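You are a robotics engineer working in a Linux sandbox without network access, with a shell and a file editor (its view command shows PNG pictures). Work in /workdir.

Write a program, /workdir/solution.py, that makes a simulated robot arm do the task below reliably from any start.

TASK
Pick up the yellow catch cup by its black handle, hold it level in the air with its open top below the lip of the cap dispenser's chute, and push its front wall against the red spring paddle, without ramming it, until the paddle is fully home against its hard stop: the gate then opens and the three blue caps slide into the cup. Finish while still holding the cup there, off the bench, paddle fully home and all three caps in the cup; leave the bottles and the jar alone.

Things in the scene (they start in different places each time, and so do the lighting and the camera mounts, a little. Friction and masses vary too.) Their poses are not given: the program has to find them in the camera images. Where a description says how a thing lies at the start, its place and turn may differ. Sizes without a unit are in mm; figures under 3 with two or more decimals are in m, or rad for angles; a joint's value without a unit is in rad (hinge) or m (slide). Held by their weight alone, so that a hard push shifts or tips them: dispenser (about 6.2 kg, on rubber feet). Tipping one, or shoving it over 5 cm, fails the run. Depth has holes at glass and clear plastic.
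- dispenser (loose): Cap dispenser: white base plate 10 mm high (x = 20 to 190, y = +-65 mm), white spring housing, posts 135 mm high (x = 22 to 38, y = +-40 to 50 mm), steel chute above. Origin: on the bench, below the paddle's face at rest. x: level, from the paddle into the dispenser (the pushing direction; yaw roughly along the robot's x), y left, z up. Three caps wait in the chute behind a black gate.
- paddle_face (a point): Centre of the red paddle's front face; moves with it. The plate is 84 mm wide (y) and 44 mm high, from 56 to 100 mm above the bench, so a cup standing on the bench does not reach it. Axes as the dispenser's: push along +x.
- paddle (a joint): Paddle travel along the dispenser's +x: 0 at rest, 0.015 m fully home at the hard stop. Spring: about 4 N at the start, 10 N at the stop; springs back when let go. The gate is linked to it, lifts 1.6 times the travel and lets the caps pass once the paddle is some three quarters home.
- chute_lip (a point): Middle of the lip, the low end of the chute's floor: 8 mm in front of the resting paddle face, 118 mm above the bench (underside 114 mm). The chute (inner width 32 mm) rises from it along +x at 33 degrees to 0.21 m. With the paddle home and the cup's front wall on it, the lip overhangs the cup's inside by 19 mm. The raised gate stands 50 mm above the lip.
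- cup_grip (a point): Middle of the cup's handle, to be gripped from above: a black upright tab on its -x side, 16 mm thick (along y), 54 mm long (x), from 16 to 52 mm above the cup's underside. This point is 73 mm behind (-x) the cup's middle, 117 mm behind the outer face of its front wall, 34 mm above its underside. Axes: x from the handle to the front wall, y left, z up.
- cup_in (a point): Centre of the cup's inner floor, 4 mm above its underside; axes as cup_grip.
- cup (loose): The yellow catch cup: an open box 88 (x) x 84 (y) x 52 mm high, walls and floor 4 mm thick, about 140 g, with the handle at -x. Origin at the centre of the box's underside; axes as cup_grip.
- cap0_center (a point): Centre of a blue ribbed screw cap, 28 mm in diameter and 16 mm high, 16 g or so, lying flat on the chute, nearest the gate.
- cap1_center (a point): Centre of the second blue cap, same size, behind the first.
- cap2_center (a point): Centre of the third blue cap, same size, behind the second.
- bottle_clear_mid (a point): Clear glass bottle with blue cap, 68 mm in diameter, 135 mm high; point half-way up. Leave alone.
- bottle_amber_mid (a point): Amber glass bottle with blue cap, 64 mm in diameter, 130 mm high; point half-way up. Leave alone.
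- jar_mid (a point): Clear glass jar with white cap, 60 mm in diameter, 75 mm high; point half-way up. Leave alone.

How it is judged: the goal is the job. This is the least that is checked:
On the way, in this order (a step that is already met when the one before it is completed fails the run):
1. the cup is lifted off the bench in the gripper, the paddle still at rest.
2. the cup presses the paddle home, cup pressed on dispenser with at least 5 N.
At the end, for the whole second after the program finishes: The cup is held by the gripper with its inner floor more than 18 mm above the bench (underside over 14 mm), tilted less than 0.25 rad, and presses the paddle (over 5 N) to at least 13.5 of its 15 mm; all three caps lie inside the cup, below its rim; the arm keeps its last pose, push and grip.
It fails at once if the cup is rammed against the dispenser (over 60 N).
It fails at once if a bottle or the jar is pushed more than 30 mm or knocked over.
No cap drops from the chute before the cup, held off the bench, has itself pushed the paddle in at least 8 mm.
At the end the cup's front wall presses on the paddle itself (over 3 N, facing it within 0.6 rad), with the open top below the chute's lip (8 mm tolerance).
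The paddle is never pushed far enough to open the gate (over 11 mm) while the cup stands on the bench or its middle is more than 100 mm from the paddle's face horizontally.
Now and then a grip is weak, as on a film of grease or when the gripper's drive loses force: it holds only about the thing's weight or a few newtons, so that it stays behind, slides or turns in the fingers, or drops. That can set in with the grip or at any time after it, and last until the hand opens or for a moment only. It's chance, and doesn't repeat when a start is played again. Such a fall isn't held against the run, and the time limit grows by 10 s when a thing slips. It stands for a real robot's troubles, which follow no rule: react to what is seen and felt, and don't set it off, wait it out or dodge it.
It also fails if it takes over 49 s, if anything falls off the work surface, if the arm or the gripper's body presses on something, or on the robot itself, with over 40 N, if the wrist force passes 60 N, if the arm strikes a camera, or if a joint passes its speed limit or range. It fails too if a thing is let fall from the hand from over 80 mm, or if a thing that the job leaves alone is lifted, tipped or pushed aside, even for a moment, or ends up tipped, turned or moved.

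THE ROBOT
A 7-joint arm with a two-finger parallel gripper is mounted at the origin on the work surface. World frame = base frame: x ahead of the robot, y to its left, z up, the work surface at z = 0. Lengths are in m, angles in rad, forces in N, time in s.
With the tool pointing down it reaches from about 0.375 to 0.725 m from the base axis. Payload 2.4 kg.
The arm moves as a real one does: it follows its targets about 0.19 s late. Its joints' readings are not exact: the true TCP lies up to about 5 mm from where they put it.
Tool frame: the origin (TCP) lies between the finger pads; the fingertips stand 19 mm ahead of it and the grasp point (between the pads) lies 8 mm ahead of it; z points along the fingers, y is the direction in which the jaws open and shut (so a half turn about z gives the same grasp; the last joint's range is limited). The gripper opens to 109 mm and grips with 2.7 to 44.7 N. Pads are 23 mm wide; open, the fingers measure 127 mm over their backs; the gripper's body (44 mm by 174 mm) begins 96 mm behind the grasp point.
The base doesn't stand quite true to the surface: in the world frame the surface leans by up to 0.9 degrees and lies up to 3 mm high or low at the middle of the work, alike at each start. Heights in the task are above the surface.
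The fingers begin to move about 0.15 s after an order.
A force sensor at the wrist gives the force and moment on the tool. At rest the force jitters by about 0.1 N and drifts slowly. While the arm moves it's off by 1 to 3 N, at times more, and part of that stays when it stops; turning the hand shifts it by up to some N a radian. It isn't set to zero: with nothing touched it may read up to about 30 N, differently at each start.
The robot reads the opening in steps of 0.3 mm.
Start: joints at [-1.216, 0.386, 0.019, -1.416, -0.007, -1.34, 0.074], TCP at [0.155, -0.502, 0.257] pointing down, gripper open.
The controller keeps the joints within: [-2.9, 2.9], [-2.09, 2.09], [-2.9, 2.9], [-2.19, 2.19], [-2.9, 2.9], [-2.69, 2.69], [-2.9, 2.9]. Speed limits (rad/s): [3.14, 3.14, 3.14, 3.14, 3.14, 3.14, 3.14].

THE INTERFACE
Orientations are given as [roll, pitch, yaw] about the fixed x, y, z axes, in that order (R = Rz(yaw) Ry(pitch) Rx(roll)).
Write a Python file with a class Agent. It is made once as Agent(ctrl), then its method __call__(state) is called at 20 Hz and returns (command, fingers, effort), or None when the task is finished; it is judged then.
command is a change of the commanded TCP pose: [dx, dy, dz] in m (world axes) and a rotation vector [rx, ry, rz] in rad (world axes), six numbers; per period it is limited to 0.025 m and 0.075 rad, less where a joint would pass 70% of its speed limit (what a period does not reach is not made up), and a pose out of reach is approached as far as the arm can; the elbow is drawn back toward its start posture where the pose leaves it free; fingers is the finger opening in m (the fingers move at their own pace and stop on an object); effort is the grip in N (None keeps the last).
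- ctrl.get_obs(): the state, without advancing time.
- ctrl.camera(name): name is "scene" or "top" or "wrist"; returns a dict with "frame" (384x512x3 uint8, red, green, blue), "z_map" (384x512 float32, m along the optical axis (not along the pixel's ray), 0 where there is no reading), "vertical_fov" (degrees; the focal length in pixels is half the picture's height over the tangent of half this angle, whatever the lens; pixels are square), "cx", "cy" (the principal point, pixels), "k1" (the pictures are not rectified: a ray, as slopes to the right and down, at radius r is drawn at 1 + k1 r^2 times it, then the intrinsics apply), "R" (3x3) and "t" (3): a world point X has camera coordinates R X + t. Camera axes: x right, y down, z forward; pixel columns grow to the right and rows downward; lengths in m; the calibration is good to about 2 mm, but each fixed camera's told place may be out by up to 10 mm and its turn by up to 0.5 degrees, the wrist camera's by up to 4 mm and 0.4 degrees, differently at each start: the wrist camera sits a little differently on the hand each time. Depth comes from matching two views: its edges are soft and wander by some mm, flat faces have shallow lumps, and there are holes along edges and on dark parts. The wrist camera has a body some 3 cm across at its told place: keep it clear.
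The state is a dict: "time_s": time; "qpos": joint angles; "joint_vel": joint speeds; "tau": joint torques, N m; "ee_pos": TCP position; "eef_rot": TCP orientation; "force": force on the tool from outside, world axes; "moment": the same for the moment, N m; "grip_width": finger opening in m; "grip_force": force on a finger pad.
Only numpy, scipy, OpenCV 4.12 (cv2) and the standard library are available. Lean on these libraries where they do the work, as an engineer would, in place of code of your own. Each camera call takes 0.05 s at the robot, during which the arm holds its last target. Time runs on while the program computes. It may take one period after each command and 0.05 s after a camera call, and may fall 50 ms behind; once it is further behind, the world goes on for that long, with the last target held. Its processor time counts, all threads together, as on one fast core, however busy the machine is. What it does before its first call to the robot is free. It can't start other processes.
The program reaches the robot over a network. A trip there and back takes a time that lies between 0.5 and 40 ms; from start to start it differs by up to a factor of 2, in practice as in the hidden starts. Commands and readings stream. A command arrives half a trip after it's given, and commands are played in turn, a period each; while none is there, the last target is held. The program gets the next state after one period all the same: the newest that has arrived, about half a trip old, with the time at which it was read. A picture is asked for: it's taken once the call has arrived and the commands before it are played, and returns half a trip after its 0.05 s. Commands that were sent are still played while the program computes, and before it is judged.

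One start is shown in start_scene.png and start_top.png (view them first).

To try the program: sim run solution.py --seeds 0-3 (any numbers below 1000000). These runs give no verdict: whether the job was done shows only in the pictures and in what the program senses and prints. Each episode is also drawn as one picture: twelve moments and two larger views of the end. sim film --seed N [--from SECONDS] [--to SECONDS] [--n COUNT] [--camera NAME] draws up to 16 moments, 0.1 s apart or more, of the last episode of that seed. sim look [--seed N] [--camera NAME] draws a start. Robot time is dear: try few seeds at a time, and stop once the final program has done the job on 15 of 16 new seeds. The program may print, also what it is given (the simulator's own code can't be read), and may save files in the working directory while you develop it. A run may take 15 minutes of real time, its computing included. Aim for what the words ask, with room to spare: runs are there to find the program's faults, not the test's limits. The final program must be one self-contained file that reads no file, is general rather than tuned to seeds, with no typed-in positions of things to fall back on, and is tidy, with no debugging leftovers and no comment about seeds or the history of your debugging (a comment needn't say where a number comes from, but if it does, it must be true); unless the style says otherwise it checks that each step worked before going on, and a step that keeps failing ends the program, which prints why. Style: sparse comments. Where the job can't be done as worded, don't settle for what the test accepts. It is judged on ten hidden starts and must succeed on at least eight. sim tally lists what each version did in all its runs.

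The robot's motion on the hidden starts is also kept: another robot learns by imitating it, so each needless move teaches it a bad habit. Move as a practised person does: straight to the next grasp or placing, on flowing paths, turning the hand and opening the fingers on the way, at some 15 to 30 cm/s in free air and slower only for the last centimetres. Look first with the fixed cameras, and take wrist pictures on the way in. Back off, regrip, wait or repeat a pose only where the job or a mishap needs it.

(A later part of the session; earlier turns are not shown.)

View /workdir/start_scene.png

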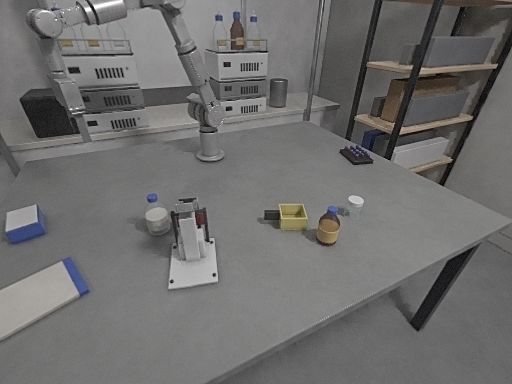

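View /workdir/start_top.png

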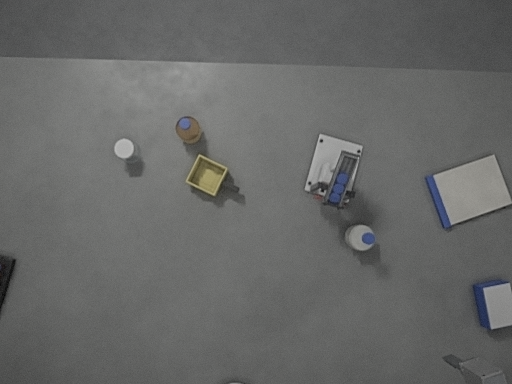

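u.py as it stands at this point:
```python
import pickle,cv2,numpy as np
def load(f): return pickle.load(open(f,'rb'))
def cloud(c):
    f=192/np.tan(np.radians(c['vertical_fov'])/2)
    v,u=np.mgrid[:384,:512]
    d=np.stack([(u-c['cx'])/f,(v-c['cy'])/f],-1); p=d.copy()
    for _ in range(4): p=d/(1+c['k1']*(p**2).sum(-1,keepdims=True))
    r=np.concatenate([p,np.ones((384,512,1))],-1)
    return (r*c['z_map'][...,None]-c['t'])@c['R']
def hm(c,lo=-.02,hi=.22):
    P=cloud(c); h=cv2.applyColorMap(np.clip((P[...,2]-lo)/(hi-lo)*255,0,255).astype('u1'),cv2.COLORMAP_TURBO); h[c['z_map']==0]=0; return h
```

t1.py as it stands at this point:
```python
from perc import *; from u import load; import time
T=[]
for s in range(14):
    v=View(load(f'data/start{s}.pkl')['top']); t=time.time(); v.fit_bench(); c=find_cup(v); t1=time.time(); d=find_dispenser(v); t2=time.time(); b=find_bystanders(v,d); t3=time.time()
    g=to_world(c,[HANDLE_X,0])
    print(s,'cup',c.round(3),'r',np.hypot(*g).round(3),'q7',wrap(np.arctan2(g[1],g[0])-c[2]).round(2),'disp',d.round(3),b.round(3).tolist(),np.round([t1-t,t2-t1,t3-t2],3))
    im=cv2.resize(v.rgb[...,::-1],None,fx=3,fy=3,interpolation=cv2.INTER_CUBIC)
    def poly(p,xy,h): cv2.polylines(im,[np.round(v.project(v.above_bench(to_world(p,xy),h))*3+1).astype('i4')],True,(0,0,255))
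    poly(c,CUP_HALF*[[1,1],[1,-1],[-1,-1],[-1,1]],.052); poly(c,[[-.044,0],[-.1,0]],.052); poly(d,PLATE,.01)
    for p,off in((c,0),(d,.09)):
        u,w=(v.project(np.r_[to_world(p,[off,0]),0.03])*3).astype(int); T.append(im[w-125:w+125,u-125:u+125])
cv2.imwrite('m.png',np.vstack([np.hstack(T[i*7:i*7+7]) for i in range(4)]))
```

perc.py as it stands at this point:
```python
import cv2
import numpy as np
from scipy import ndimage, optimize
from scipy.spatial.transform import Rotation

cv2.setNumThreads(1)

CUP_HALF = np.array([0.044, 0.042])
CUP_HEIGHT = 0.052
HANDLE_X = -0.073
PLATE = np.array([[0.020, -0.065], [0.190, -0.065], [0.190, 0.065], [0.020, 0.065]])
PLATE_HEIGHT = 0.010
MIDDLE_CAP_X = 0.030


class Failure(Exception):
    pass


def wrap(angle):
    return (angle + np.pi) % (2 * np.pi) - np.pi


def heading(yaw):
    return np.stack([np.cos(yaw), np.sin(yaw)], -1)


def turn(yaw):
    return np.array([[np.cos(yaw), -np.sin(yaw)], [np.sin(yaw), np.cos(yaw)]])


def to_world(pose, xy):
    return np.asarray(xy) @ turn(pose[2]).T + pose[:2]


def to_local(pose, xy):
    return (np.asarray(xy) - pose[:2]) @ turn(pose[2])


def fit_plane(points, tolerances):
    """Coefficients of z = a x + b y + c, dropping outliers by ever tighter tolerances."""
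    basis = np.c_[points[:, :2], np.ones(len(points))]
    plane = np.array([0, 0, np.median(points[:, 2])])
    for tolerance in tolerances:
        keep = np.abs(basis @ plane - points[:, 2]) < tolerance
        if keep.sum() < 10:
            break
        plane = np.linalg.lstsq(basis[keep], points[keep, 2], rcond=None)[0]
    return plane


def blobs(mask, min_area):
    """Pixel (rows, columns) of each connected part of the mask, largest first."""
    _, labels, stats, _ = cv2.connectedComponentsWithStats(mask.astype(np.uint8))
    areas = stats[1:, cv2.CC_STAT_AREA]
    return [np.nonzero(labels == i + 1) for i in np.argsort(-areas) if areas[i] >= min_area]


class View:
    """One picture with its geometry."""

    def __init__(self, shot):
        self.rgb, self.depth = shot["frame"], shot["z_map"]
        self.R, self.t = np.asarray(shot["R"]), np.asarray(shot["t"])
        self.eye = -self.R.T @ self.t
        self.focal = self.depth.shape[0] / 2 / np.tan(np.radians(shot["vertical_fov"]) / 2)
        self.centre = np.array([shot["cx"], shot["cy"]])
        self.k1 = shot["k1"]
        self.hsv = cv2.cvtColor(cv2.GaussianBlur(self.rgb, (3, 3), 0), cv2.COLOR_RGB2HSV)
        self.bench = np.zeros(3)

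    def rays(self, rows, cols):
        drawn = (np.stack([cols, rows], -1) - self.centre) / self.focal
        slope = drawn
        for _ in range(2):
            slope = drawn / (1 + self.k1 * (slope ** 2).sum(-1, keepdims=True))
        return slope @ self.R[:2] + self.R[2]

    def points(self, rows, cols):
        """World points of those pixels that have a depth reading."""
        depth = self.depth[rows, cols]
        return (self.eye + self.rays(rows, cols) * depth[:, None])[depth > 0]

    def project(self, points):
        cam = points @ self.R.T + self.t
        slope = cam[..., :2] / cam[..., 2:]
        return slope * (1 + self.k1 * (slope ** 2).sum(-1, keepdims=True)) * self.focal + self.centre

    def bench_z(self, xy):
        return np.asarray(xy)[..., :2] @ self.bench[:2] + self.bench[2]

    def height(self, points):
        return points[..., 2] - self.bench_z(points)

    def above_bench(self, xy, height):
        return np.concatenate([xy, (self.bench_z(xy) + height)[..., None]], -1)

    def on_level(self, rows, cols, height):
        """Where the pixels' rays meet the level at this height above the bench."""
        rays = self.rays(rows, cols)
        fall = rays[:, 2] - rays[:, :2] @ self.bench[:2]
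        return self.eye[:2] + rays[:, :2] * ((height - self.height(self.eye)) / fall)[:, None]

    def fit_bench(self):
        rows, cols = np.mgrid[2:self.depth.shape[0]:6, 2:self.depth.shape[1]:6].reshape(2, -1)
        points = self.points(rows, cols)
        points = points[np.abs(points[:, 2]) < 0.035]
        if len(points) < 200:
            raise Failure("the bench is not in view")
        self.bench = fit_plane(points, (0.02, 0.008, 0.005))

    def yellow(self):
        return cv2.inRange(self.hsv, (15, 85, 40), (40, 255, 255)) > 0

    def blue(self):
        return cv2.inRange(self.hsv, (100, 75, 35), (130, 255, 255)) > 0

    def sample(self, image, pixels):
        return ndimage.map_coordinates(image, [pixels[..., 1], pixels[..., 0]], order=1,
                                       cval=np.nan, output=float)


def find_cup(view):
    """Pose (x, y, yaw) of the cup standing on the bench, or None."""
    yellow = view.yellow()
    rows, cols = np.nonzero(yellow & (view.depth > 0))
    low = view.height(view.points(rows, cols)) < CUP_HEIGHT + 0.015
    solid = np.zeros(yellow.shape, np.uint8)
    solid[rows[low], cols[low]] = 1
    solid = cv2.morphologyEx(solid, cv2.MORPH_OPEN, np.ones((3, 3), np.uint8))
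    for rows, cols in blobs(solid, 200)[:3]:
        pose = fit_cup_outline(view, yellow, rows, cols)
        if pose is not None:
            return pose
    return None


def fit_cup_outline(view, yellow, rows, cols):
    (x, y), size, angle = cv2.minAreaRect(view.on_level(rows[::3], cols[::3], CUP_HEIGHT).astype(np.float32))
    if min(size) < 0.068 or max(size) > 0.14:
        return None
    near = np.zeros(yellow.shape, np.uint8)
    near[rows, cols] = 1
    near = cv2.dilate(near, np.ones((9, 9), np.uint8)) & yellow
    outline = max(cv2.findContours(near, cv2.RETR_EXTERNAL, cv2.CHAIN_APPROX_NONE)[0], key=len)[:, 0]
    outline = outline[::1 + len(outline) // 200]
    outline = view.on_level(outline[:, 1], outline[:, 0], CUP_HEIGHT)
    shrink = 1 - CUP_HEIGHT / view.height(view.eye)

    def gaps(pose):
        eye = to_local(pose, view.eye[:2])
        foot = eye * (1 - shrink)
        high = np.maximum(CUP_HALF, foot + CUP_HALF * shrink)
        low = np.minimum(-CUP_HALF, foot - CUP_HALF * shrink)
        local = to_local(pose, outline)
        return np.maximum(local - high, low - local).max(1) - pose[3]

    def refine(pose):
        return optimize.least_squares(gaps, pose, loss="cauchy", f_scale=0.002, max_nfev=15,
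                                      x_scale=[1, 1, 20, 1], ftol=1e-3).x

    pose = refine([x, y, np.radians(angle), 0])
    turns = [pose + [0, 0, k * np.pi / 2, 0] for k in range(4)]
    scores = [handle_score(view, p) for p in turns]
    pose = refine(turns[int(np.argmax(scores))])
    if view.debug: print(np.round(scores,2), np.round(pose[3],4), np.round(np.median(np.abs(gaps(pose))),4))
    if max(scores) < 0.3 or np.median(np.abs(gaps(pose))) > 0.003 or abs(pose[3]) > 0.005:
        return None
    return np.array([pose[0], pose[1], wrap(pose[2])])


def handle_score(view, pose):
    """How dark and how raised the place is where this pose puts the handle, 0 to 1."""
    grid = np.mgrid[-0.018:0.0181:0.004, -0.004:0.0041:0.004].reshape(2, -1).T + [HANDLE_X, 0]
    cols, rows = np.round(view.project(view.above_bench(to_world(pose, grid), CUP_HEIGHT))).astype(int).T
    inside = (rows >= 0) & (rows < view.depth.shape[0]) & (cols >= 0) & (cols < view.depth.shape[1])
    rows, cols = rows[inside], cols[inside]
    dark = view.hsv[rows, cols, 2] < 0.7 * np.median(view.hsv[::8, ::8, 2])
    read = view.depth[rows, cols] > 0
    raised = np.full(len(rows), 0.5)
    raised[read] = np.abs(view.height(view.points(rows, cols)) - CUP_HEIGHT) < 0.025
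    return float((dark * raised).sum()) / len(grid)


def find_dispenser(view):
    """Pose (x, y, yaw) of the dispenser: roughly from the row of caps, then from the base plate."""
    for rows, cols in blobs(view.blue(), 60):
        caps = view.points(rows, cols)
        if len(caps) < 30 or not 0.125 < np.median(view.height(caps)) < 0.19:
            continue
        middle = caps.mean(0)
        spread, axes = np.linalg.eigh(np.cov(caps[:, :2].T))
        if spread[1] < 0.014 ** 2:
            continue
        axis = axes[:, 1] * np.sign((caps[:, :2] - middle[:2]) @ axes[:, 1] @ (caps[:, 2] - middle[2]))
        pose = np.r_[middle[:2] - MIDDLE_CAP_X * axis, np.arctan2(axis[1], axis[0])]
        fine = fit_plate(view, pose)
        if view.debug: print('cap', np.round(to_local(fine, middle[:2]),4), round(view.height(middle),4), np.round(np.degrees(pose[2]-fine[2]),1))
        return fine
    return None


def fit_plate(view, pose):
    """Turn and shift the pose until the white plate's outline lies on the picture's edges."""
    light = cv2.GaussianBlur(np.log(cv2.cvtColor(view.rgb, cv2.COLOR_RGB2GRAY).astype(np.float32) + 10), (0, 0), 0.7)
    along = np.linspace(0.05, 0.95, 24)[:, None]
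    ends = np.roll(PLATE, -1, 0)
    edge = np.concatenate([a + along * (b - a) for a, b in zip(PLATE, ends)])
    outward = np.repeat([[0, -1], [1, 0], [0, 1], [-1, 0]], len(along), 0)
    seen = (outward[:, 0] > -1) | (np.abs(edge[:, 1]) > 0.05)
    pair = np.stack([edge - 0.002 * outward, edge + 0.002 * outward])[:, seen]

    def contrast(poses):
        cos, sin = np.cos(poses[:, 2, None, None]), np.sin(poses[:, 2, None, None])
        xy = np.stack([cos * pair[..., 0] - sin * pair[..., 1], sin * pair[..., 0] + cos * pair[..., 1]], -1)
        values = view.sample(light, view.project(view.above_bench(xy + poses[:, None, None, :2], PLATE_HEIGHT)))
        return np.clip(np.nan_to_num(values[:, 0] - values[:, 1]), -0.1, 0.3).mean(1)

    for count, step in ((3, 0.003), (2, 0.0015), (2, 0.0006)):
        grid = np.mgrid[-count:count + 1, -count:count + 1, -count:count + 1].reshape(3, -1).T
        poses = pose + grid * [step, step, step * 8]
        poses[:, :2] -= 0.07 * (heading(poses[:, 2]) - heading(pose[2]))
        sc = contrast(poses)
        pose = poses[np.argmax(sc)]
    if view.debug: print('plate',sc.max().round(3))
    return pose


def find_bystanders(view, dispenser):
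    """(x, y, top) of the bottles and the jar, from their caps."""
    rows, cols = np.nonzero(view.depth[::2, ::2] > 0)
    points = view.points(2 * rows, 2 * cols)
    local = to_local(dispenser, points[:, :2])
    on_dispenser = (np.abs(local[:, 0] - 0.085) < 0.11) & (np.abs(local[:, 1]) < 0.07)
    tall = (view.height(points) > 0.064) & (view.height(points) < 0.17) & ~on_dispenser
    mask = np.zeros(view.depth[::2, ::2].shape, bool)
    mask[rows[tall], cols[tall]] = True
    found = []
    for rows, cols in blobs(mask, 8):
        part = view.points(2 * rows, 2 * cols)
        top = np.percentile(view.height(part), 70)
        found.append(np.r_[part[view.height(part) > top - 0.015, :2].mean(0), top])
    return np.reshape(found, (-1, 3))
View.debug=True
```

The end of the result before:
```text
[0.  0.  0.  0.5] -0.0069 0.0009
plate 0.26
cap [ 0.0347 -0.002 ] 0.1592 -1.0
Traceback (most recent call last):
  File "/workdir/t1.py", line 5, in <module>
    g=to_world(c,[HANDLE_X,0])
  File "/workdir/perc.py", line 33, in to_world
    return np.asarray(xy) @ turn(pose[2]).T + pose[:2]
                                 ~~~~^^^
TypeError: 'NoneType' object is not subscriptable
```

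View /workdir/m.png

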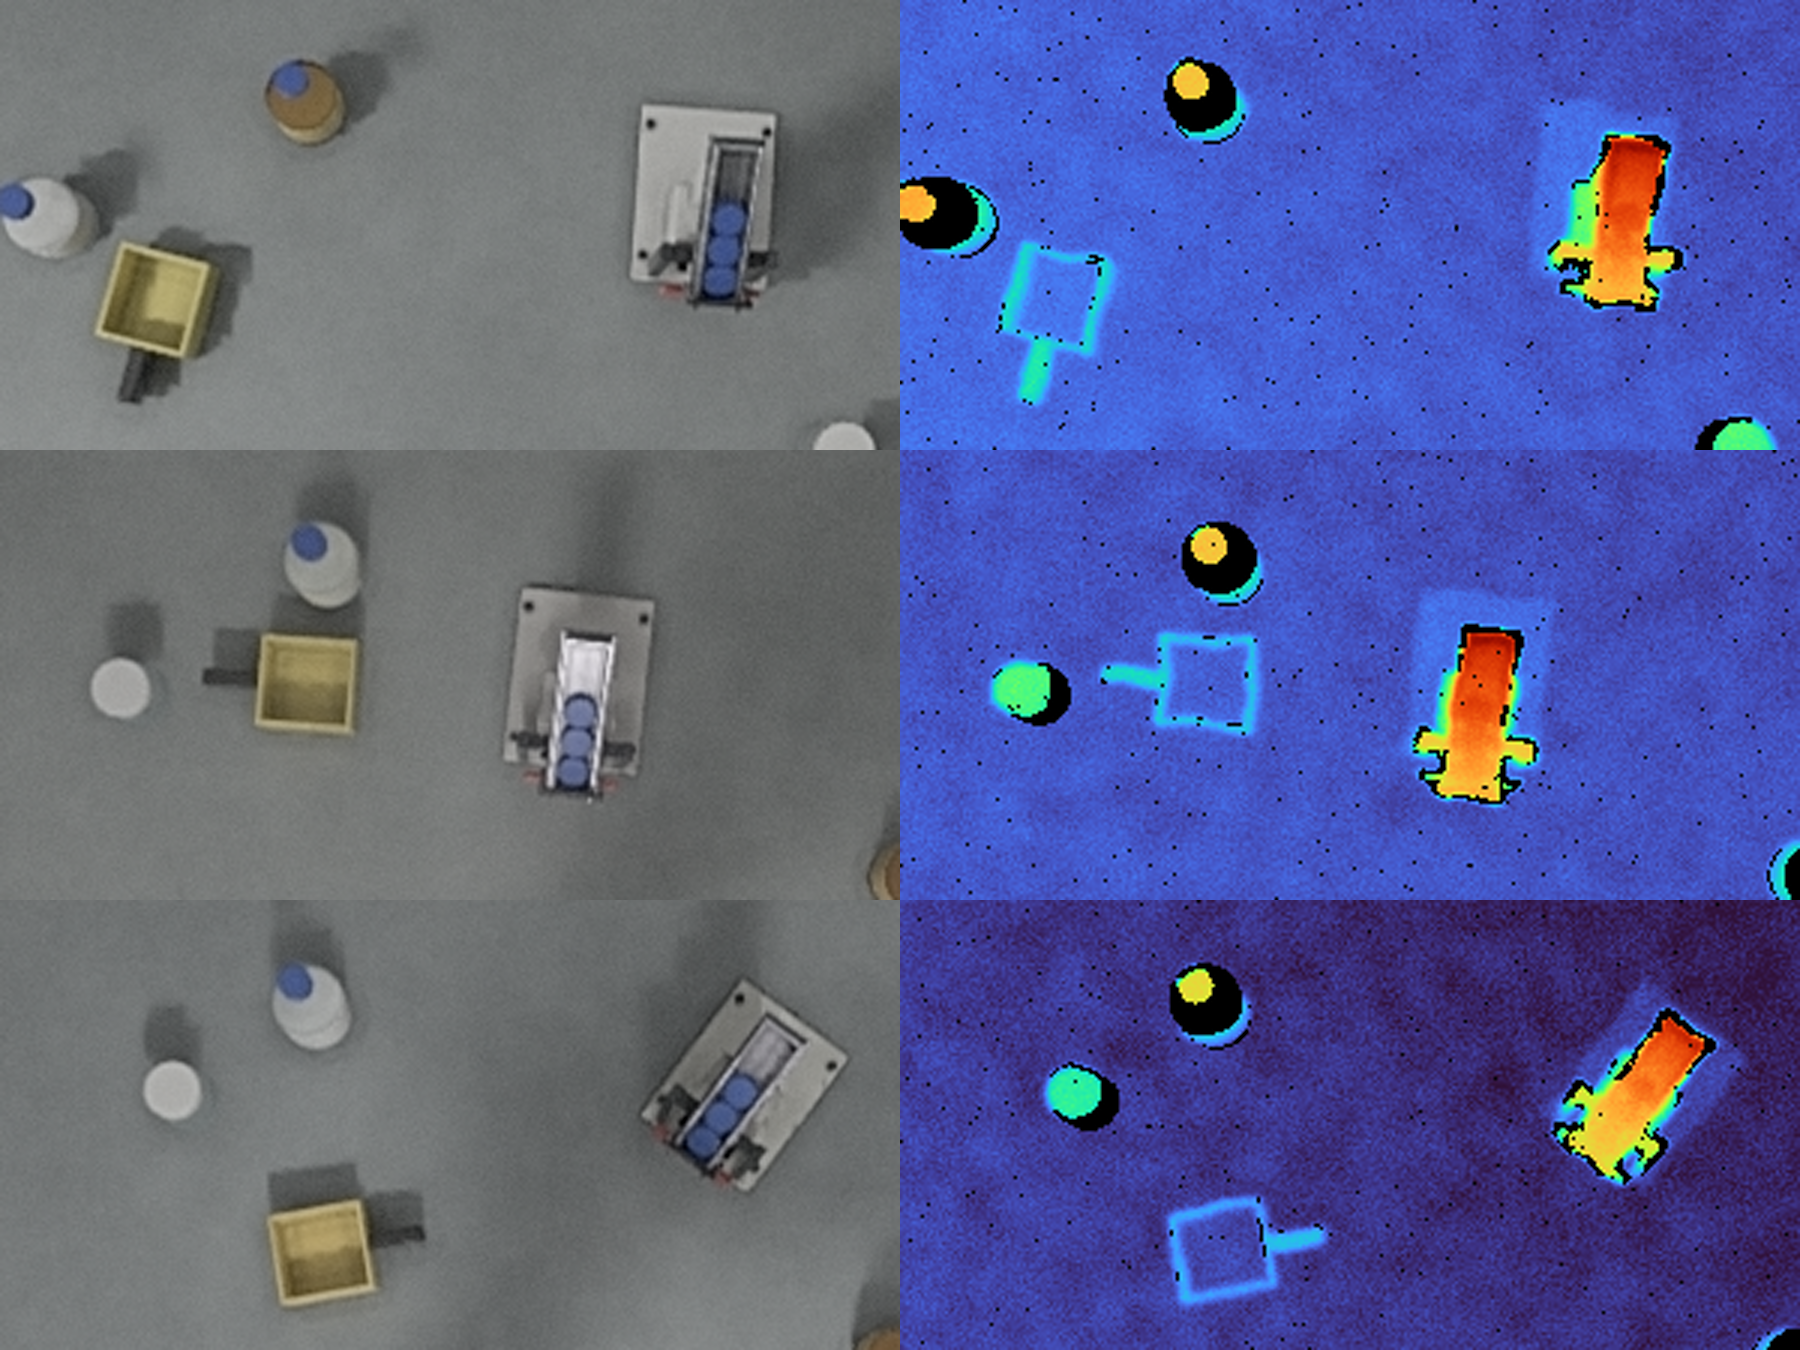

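```bash
cd /workdir; python3 - <<'E'
from perc import *; from u import load
T=[]
for s in range(14):
    v=View(load(f'data/start{s}.pkl')['top']); r,c=blobs(v.yellow(),100)[0]; r,c=int(r.mean()),int(c.mean())
    if s in(0,9): print(v.hsv[r,c-24:c+24].T)
    print(s,np.percentile(v.hsv[r-10:r+10,c-10:c+10].reshape(-1,3),[2,50,98],axis=0).T.tolist(),np.percentile(v.hsv[250:330,150:350,1],[50,99.9]))
E
```

```text
[[ 70  70  70  60  45  37  30  28  27  25  25  24  24  24  25  24  24  25
   25  25  25  25  25  26  25  25  26  26  26  26  26  26  26  25  25  25
   25  26  26  26  27  27  27  29  30  30  35  45]
 [  6   6   6   6   8  18  28  44  55  75 106 126 130 130 136 138 130 120
  117 119 114 106  99  95  94  94  94  96  96  95  95  95  96  96  97  97
   95  89  85  90 102 103  84  71  59  43  23  14]
 [135 134 133 132 130 127 128 144 161 153 125 109 106 102  94  89  94 102
  107 111 121 137 154 167 176 180 181 181 181 182 182 179 176 175 173 171
  171 175 172 144 108  92  88  79  65  60  66  72]]
0 [[24.0, 25.0, 26.0], [91.0, 101.0, 139.01999999999998], [88.98, 145.5, 181.0]] [8. 9.]
1 [[27.0, 27.0, 28.0], [90.0, 98.0, 118.0], [114.98, 168.0, 198.0]] [2. 4.]
2 [[21.0, 22.0, 23.0], [90.0, 109.0, 146.01999999999998], [77.0, 118.0, 181.0]] [4. 5.]
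3 [[20.0, 21.0, 21.0], [95.0, 114.0, 140.03999999999996], [80.0, 108.5, 168.0]] [ 9. 11.]
4 [[22.0, 22.0, 23.0], [102.0, 109.0, 133.03999999999996], [100.0, 161.0, 180.0]] [ 7. 10.]
5 [[21.0, 22.0, 23.0], [91.0, 100.0, 140.03999999999996], [85.96000000000001, 148.0, 175.0]] [ 7. 10.]
6 [[23.0, 24.0, 24.0], [97.0, 103.0, 115.01999999999998], [92.0, 134.0, 160.0]] [5. 8.]
7 [[23.0, 24.0, 24.0], [94.98, 106.0, 138.01999999999998], [77.0, 119.0, 164.0]] [  7. 121.]
8 [[25.0, 26.0, 26.0], [103.0, 110.0, 131.01999999999998], [79.0, 104.0, 118.0]] [ 8. 11.]
[[ 21  23  22  21  21  20  20  20  20  20  20  20  20  20  20  20  20  20
   20  20  20  21  20  20  21  21  21  21  21  21  21  21  21  20  20  20
   21  21  21  21  21  21  21  21  21  21  20  21]
 [ 14  24  33  42  53  74 109 138 147 141 129 121 121 119 121 120 118 114
  111 105 103 101 100  97  97  97 100 101 101 102 102 102 102 104 103 105
  107 109 108 107 104 101  92  83  77  76  74  63]
 [128 128 138 162 173 148 110  89  83  83  89  93  93  94  97 100 106 112
  120 133 144 151 161 171 176 176 176 176 177 178 177 178 177 177 176 173
  169 166 165 165 165 164 166 166 152 121  86  69]]
9 [[19.0, 20.0, 21.0], [94.98, 104.0, 133.0], [94.0, 158.0, 177.01999999999998]] [  6.    130.003]
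10 [[27.0, 28.0, 28.0], [88.0, 96.0, 116.01999999999998], [93.0, 136.5, 165.0]] [6. 9.]
11 [[27.0, 28.0, 28.0], [96.98, 104.0, 118.01999999999998], [105.98, 145.0, 167.01999999999998]] [  8. 126.]
12 [[25.0, 26.0, 26.0], [97.0, 106.0, 120.01999999999998], [102.94, 130.0, 155.0]] [  9.    126.001]
13 [[22.0, 23.0, 24.0], [83.0, 95.0, 111.0], [82.0, 111.5, 161.0]] [ 9. 12.]
```

```bash
cd /workdir; sed -i 's/(15, 85, 40), (40, 255, 255)/(14, 48, 35), (40, 255, 255)/; s/MIDDLE_CAP_X = 0.030/MIDDLE_CAP_X = 0.034/' perc.py; python3 t1.py
```

View /workdir/m.png

```text
[0. 0. 0. 1.] 0.0002 0.0013
plate 0.26
cap [ 0.0343 -0.0026] 0.1592 -0.7
0 cup [ 0.613  0.297 -0.223] r 0.625 q7 0.75 disp [ 0.604 -0.207 -0.085] [[0.467, -0.324, 0.075], [0.687, 0.394, 0.136], [0.793, 0.158, 0.13]] [0.02  0.028 0.013]
[1. 0. 0. 0.] 0.0026 0.0008
plate 0.283
cap [ 0.0333 -0.0026] 0.1573 -1.1
1 cup [0.553 0.082 0.454] r 0.49 q7 -0.35 disp [ 0.62  -0.054 -0.25 ] [[0.485, -0.358, 0.075], [0.724, 0.144, 0.135], [0.683, 0.386, 0.127]] [0.012 0.026 0.012]
[0.83 0.   0.   0.  ] 0.0007 0.001
plate 0.292
cap [ 0.034  -0.0014] 0.1593 -0.3
2 cup [0.596 0.256 0.381] r 0.576 q7 0.03 disp [ 0.629 -0.101 -0.361] [[0.713, 0.373, 0.075], [0.468, -0.376, 0.134], [0.763, 0.139, 0.128]] [0.013 0.029 0.015]
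[0.02 1.   0.   0.  ] 0.0002 0.001
plate 0.242
cap [ 0.0349 -0.001 ] 0.1602 -1.4
3 cup [0.576 0.151 1.834] r 0.6 q7 -1.7 disp [ 0.649 -0.155  0.328] [[0.685, 0.299, 0.075], [0.746, 0.183, 0.133], [0.439, -0.374, 0.129]] [0.015 0.029 0.014]
[0. 1. 0. 0.] 0.0011 0.0012
plate 0.267
cap [ 0.0344 -0.0005] 0.1579 0.0
4 cup [0.557 0.171 1.755] r 0.579 q7 -1.58 disp [ 0.64  -0.174 -0.636] [[0.701, 0.307, 0.075], [0.788, 0.183, 0.134], [0.456, -0.368, 0.13]] [0.015 0.028 0.012]
[1. 0. 0. 0.] 0.001 0.0011
plate 0.28
cap [ 0.0337 -0.0016] 0.1591 0.8
5 cup [0.532 0.158 1.156] r 0.511 q7 -0.98 disp [ 0.645  0.004 -0.303] [[0.473, -0.381, 0.076], [0.702, 0.313, 0.131], [0.751, 0.147, 0.128]] [0.014 0.027 0.013]
[0.   0.   0.97 0.  ] 0.0011 0.001
Traceback (most recent call last):
  File "/workdir/t1.py", line 4, in <module>
    v=View(load(f'data/start{s}.pkl')['top']); t=time.time(); v.fit_bench(); c=find_cup(v); t1=time.time(); d=find_dispenser(v); t2=time.time(); b=find_bystanders(v,d); t3=time.time()
                                                                                                                                                   ~~~~~~~~~~~~~~~^^^^^
  File "/workdir/perc.py", line 233, in find_bystanders
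    local = to_local(dispenser, points[:, :2])
  File "/workdir/perc.py", line 37, in to_local
    return (np.asarray(xy) - pose[:2]) @ turn(pose[2])
                             ~~~~^^^^
TypeError: 'NoneType' object is not subscriptable
```

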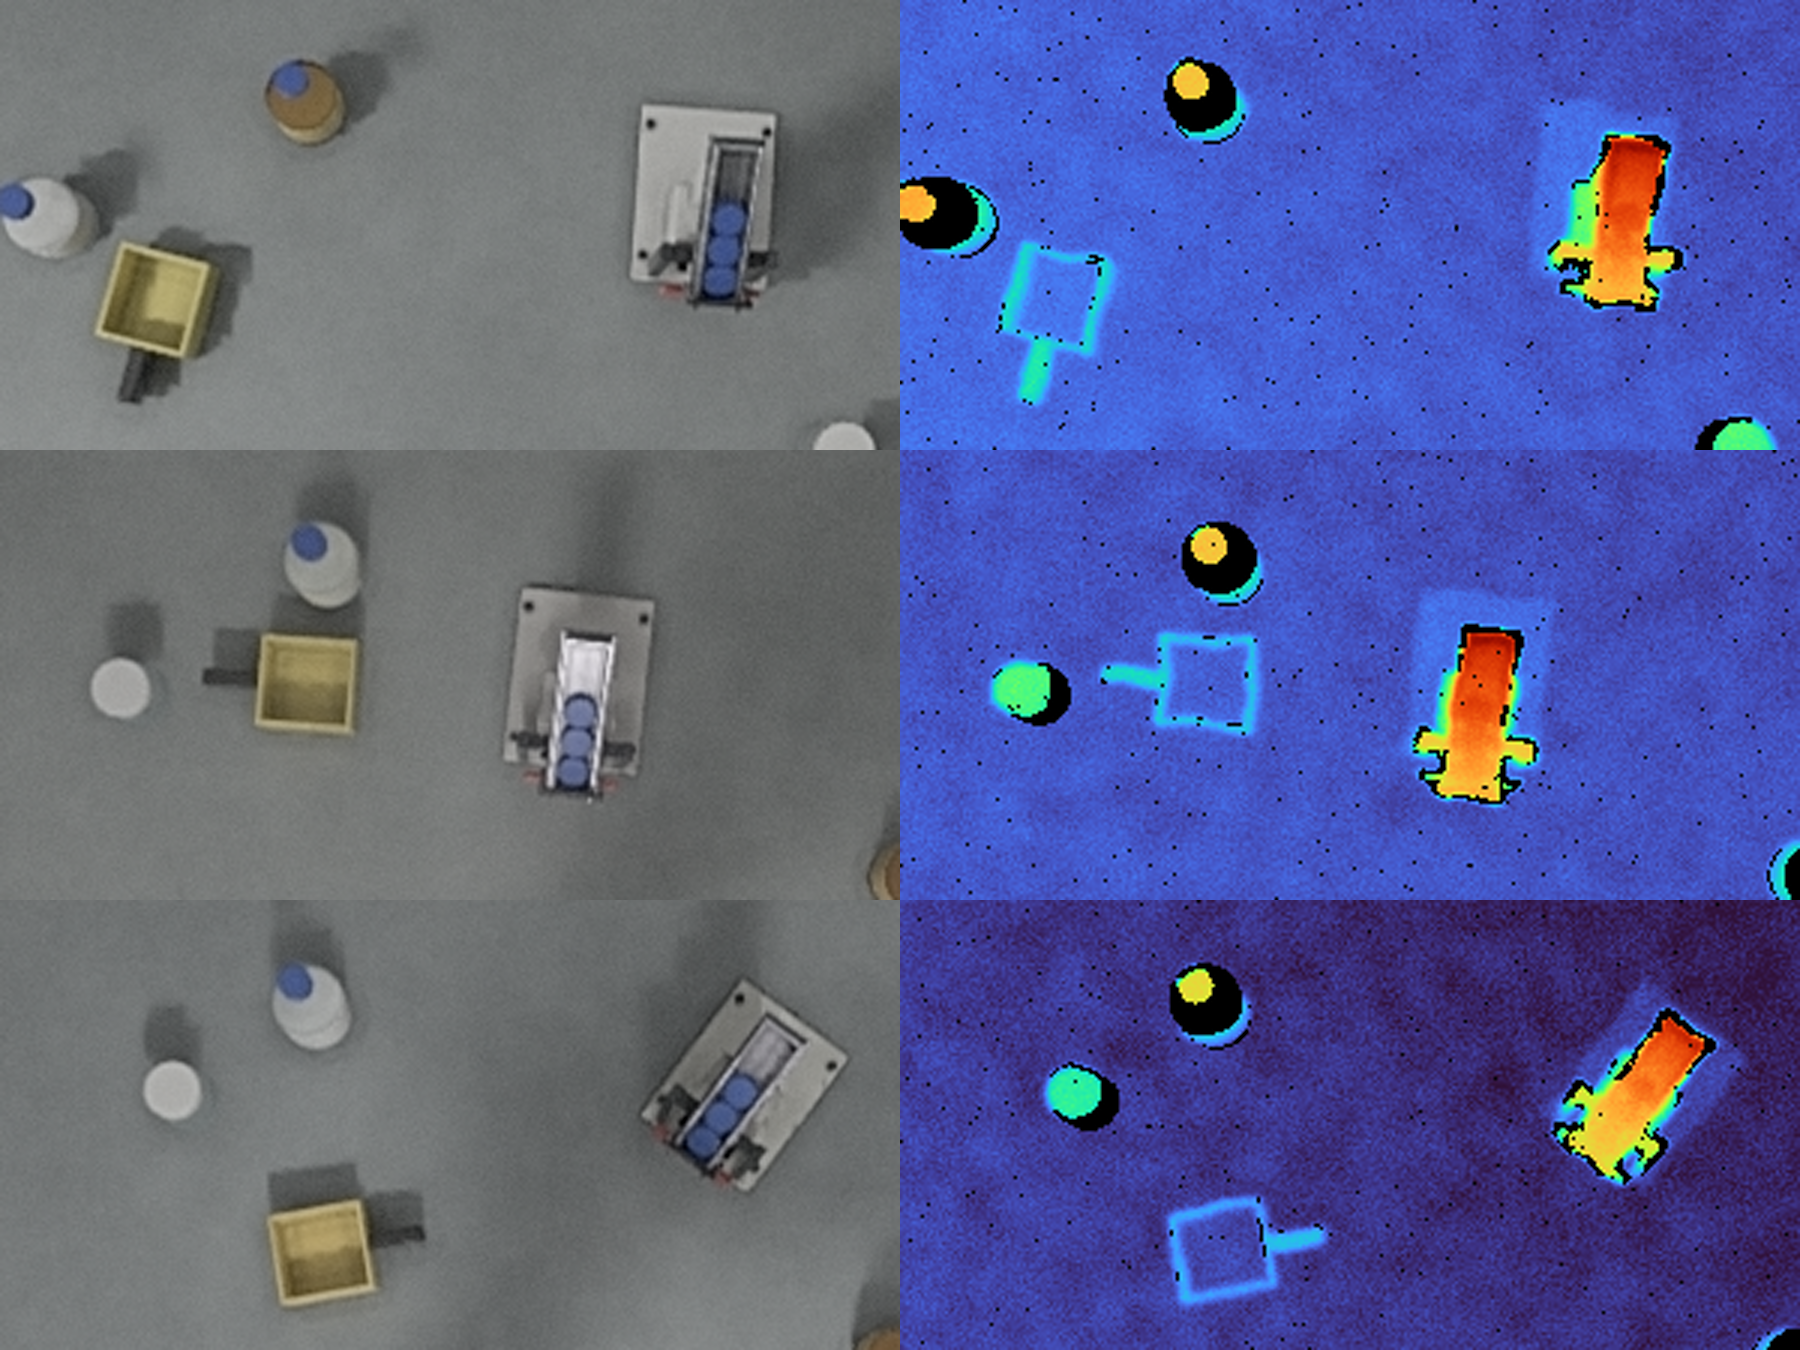

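```bash
cd /workdir; python3 - <<'E'
s=open('perc.py').read()
a=s.index('def find_dispenser'); b=s.index('def fit_plate')
s=s[:a]+'''def find_dispenser(view):
    """Pose (x, y, yaw) of the dispenser: roughly from the sloping chute, then from the base plate."""
    for part in raised_parts(view, 0.142, 0.25, 60):
        middle = part.mean(0)
        spread, axes = np.linalg.eigh(np.cov(part[:, :2].T))
        slope = (part[:, :2] - middle[:2]) @ axes[:, 1] @ (part[:, 2] - middle[2]) / len(part) / spread[1]
        if not (0.03 < np.sqrt(spread[1]) < 0.06 and np.sqrt(spread[0]) < 0.025 and 0.2 < abs(slope) < 0.9):
            continue
        axis = axes[:, 1] * np.sign(slope)
        rough=np.r_[middle[:2] - CHUTE_MIDDLE_X * axis, np.arctan2(axis[1], axis[0])]
        pose, contrast = fit_plate(view, rough)
        if view.debug: print('chute', np.round(to_local(pose, middle[:2]),4), np.sqrt(spread).round(3), slope.round(2), np.round(np.degrees(rough[2]-pose[2]),1), contrast.round(2))
        if contrast > 0.1:
            return pose
    return None


def raised_parts(view, low, high, min_area):
    """Point clouds of the connected parts that lie between two heights above the bench."""
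    rows, cols = np.nonzero(view.depth[::2, ::2] > 0)
    height = view.height(view.points(2 * rows, 2 * cols))
    mask = np.zeros(view.depth[::2, ::2].shape, bool)
    mask[rows, cols] = (height > low) & (height < high)
    return [view.points(2 * rows, 2 * cols) for rows, cols in blobs(mask, min_area)]


'''+s[b:]
s=s.replace("MIDDLE_CAP_X = 0.034","CHUTE_MIDDLE_X = 0.06")
s=s.replace("""        sc = contrast(poses)
        pose = poses[np.argmax(sc)]
    if view.debug: print('plate',sc.max().round(3))
    return pose""","""        scores = contrast(poses)
        pose = poses[np.argmax(scores)]
    return pose, scores.max()""").replace("((3, 0.003),","((4, 0.003),")
a=s.index('def find_bystanders')
s=s[:a]+'''def find_bystanders(view, dispenser):
    """(x, y, top) of the bottles and the jar, from their caps."""
    found = []
    for part in raised_parts(view, 0.064, 0.17, 8):
        local = to_local(dispenser, part[:, :2])
        part = part[(np.abs(local[:, 0] - 0.085) > 0.11) | (np.abs(local[:, 1]) > 0.07)]
        if len(part) >= 8:
            top = np.percentile(view.height(part), 70)
            found.append(np.r_[part[view.height(part) > top - 0.015, :2].mean(0), top])
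    return np.reshape(found, (-1, 3))
View.debug=True
'''
open('perc.py','w').write(s)
E
python3 t1.py
```

```text
[0. 0. 0. 1.] 0.0002 0.0013
chute [ 0.0651 -0.0002] [0.012 0.034] -0.42 0.3 0.26
0 cup [ 0.613  0.297 -0.223] r 0.625 q7 0.75 disp [ 0.604 -0.207 -0.087] [[0.467, -0.324, 0.075], [0.687, 0.394, 0.136], [0.793, 0.158, 0.13]] [0.019 0.049 0.011]
[1. 0. 0. 0.] 0.0026 0.0008
chute [ 0.0698 -0.002 ] [0.012 0.032] -0.4 -0.7 0.28
1 cup [0.553 0.082 0.454] r 0.49 q7 -0.35 disp [ 0.621 -0.054 -0.251] [[0.485, -0.358, 0.075], [0.724, 0.144, 0.135], [0.683, 0.386, 0.127]] [0.015 0.05  0.013]
[0.83 0.   0.   0.  ] 0.0007 0.001
chute [ 0.0659 -0.0007] [0.012 0.033] -0.41 2.2 0.29
2 cup [0.596 0.256 0.381] r 0.576 q7 0.03 disp [ 0.629 -0.101 -0.36 ] [[0.713, 0.373, 0.075], [0.468, -0.376, 0.134], [0.763, 0.139, 0.128]] [0.015 0.051 0.012]
[0.02 1.   0.   0.  ] 0.0002 0.001
chute [0.0619 0.0009] [0.012 0.034] -0.42 0.0 0.24
3 cup [0.576 0.151 1.834] r 0.6 q7 -1.7 disp [ 0.649 -0.155  0.329] [[0.685, 0.299, 0.075], [0.746, 0.183, 0.133], [0.439, -0.374, 0.129]] [0.017 0.052 0.016]
[0. 1. 0. 0.] 0.0011 0.0012
chute [ 0.0642 -0.0005] [0.012 0.033] -0.47 -0.7 0.27
4 cup [0.557 0.171 1.755] r 0.579 q7 -1.58 disp [ 0.64  -0.174 -0.642] [[0.701, 0.307, 0.075], [0.456, -0.368, 0.13], [0.788, 0.183, 0.134]] [0.019 0.054 0.012]
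[1. 0. 0. 0.] 0.001 0.0011
chute [ 0.0662 -0.0029] [0.012 0.033] -0.41 0.7 0.28
5 cup [0.532 0.158 1.156] r 0.511 q7 -0.98 disp [ 0.645  0.005 -0.309] [[0.473, -0.381, 0.076], [0.702, 0.313, 0.131], [0.751, 0.147, 0.128]] [0.017 0.052 0.013]
[0.   0.   0.97 0.  ] 0.0011 0.001
chute [0.0631 0.0002] [0.012 0.033] -0.46 -2.9 0.2
6 cup [ 0.669  0.161 -1.596] r 0.711 q7 1.93 disp [ 0.572 -0.089 -0.092] [[0.655, 0.322, 0.077], [0.776, 0.142, 0.135], [0.494, -0.407, 0.13]] [0.014 0.05  0.011]
[0.   0.87 0.   0.  ] 0.0007 0.0013
chute [ 0.0621 -0.001 ] [0.013 0.035] -0.44 -3.0 0.23
7 cup [0.44  0.121 3.038] r 0.525 q7 -2.82 disp [ 0.643 -0.004  0.015] [[0.752, 0.193, 0.075], [0.483, -0.43, 0.129], [0.67, 0.306, 0.133]] [0.017 0.029 0.009]
[0.97 0.   0.   0.  ] 0.0001 0.0011
chute [ 0.0662 -0.0011] [0.012 0.035] -0.4 -0.6 0.25
8 cup [0.393 0.341 1.539] r 0.474 q7 -0.94 disp [0.623 0.007 0.055] [[0.436, -0.397, 0.074], [0.663, 0.31, 0.134], [0.731, 0.171, 0.132]] [0.009 0.028 0.007]
[0.   0.   0.   0.73] 0.0021 0.001
chute [ 0.0646 -0.0029] [0.012 0.031] -0.46 -0.7 0.26
9 cup [ 0.492  0.146 -0.888] r 0.49 q7 1.32 disp [ 0.597 -0.136  0.197] [[0.485, -0.403, 0.075], [0.71, 0.319, 0.134], [0.776, 0.184, 0.129]] [0.009 0.032 0.009]
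[0.9 0.  0.  0. ] -0.0015 0.0013
chute [ 0.0667 -0.0004] [0.012 0.031] -0.44 0.7 0.26
10 cup [0.582 0.318 1.613] r 0.635 q7 -1.22 disp [ 0.633 -0.239 -0.419] [[0.441, -0.397, 0.075], [0.765, 0.121, 0.136], [0.707, 0.371, 0.127]] [0.01  0.031 0.007]
[0.   0.   0.   0.87] 0.0029 0.0013
chute [0.0651 0.0021] [0.013 0.033] -0.47 -2.3 0.25
11 cup [ 0.429  0.221 -1.211] r 0.496 q7 1.83 disp [ 0.498 -0.174 -0.602] [[0.641, 0.301, 0.076], [0.457, -0.376, 0.136], [0.774, 0.167, 0.129]] [0.01  0.031 0.008]
[0.   0.   0.   0.83] 0.001 0.0009
chute [ 0.0663 -0.001 ] [0.012 0.033] -0.42 -3.0 0.25
12 cup [ 0.442  0.195 -0.276] r 0.429 q7 0.8 disp [ 0.573 -0.14  -0.144] [[0.705, 0.356, 0.075], [0.788, 0.143, 0.135], [0.529, -0.361, 0.13]] [0.009 0.026 0.006]
[0. 0. 0. 0.] -0.0002 0.0013
chute [ 0.0623 -0.0005] [0.012 0.032] -0.45 -2.5 0.22
Traceback (most recent call last):
  File "/workdir/t1.py", line 5, in <module>
    g=to_world(c,[HANDLE_X,0])
  File "/workdir/perc.py", line 33, in to_world
    return np.asarray(xy) @ turn(pose[2]).T + pose[:2]
                                 ~~~~^^^
TypeError: 'NoneType' object is not subscriptable
```

```bash
cd /workdir; python3 - <<'E'
s=open('perc.py').read()
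s=s.replace("""    raised = np.full(len(rows), 0.5)
    raised[read] = np.abs(view.height(view.points(rows, cols)) - CUP_HEIGHT) < 0.025
    return float((dark * raised).sum()) / len(grid)""","""    raised = 0.6 * dark
    raised[read] = np.abs(view.height(view.points(rows, cols)) - CUP_HEIGHT) < 0.022
    return float((raised * (0.6 + 0.4 * dark)).sum()) / len(grid)""").replace("CHUTE_MIDDLE_X = 0.06","CHUTE_MIDDLE_X = 0.065")
open('perc.py','w').write(s)
E
python3 t1.py | grep -v ' cup '
```

View /workdir/m.png

```text
[0. 0. 0. 1.] 0.0002 0.0013
chute [ 0.065 -0.   ] [0.012 0.034] -0.42 0.3 0.26
[1. 0. 0. 0.] 0.0026 0.0008
chute [ 0.0708 -0.0022] [0.012 0.032] -0.4 -0.7 0.28
[0.93 0.   0.   0.  ] 0.0007 0.001
chute [ 0.0662 -0.0007] [0.012 0.033] -0.41 2.2 0.29
[0.02 1.   0.   0.  ] 0.0002 0.001
chute [0.0614 0.0006] [0.012 0.034] -0.42 0.3 0.24
[0. 1. 0. 0.] 0.0011 0.0012
chute [ 0.0643 -0.0005] [0.012 0.033] -0.47 -1.0 0.27
[0.93 0.   0.   0.  ] 0.001 0.0011
chute [ 0.0665 -0.0027] [0.012 0.033] -0.41 0.7 0.28
[0.   0.04 0.99 0.  ] 0.0011 0.001
chute [0.0629 0.    ] [0.012 0.033] -0.46 -2.8 0.2
[0.   0.73 0.   0.  ] 0.0007 0.0013
chute [ 0.062  -0.0012] [0.013 0.035] -0.44 -3.0 0.23
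[0.94 0.   0.   0.  ] 0.0001 0.0011
chute [ 0.0664 -0.0015] [0.012 0.035] -0.4 -0.4 0.25
[0.   0.   0.   0.89] 0.0021 0.001
chute [ 0.0644 -0.0029] [0.012 0.031] -0.46 -0.7 0.26
[0.87 0.   0.   0.  ] -0.0015 0.0013
chute [ 0.0675 -0.0006] [0.012 0.031] -0.44 0.7 0.26
[0.   0.   0.   0.73] 0.0029 0.0013
chute [0.0649 0.0019] [0.013 0.033] -0.47 -2.2 0.25
[0.   0.   0.   0.83] 0.001 0.0009
chute [ 0.0667 -0.001 ] [0.012 0.033] -0.42 -3.0 0.25
[0.   0.   0.14 0.52] 0.0003 0.0013
chute [ 0.0625 -0.0003] [0.012 0.032] -0.45 -2.6 0.22
```

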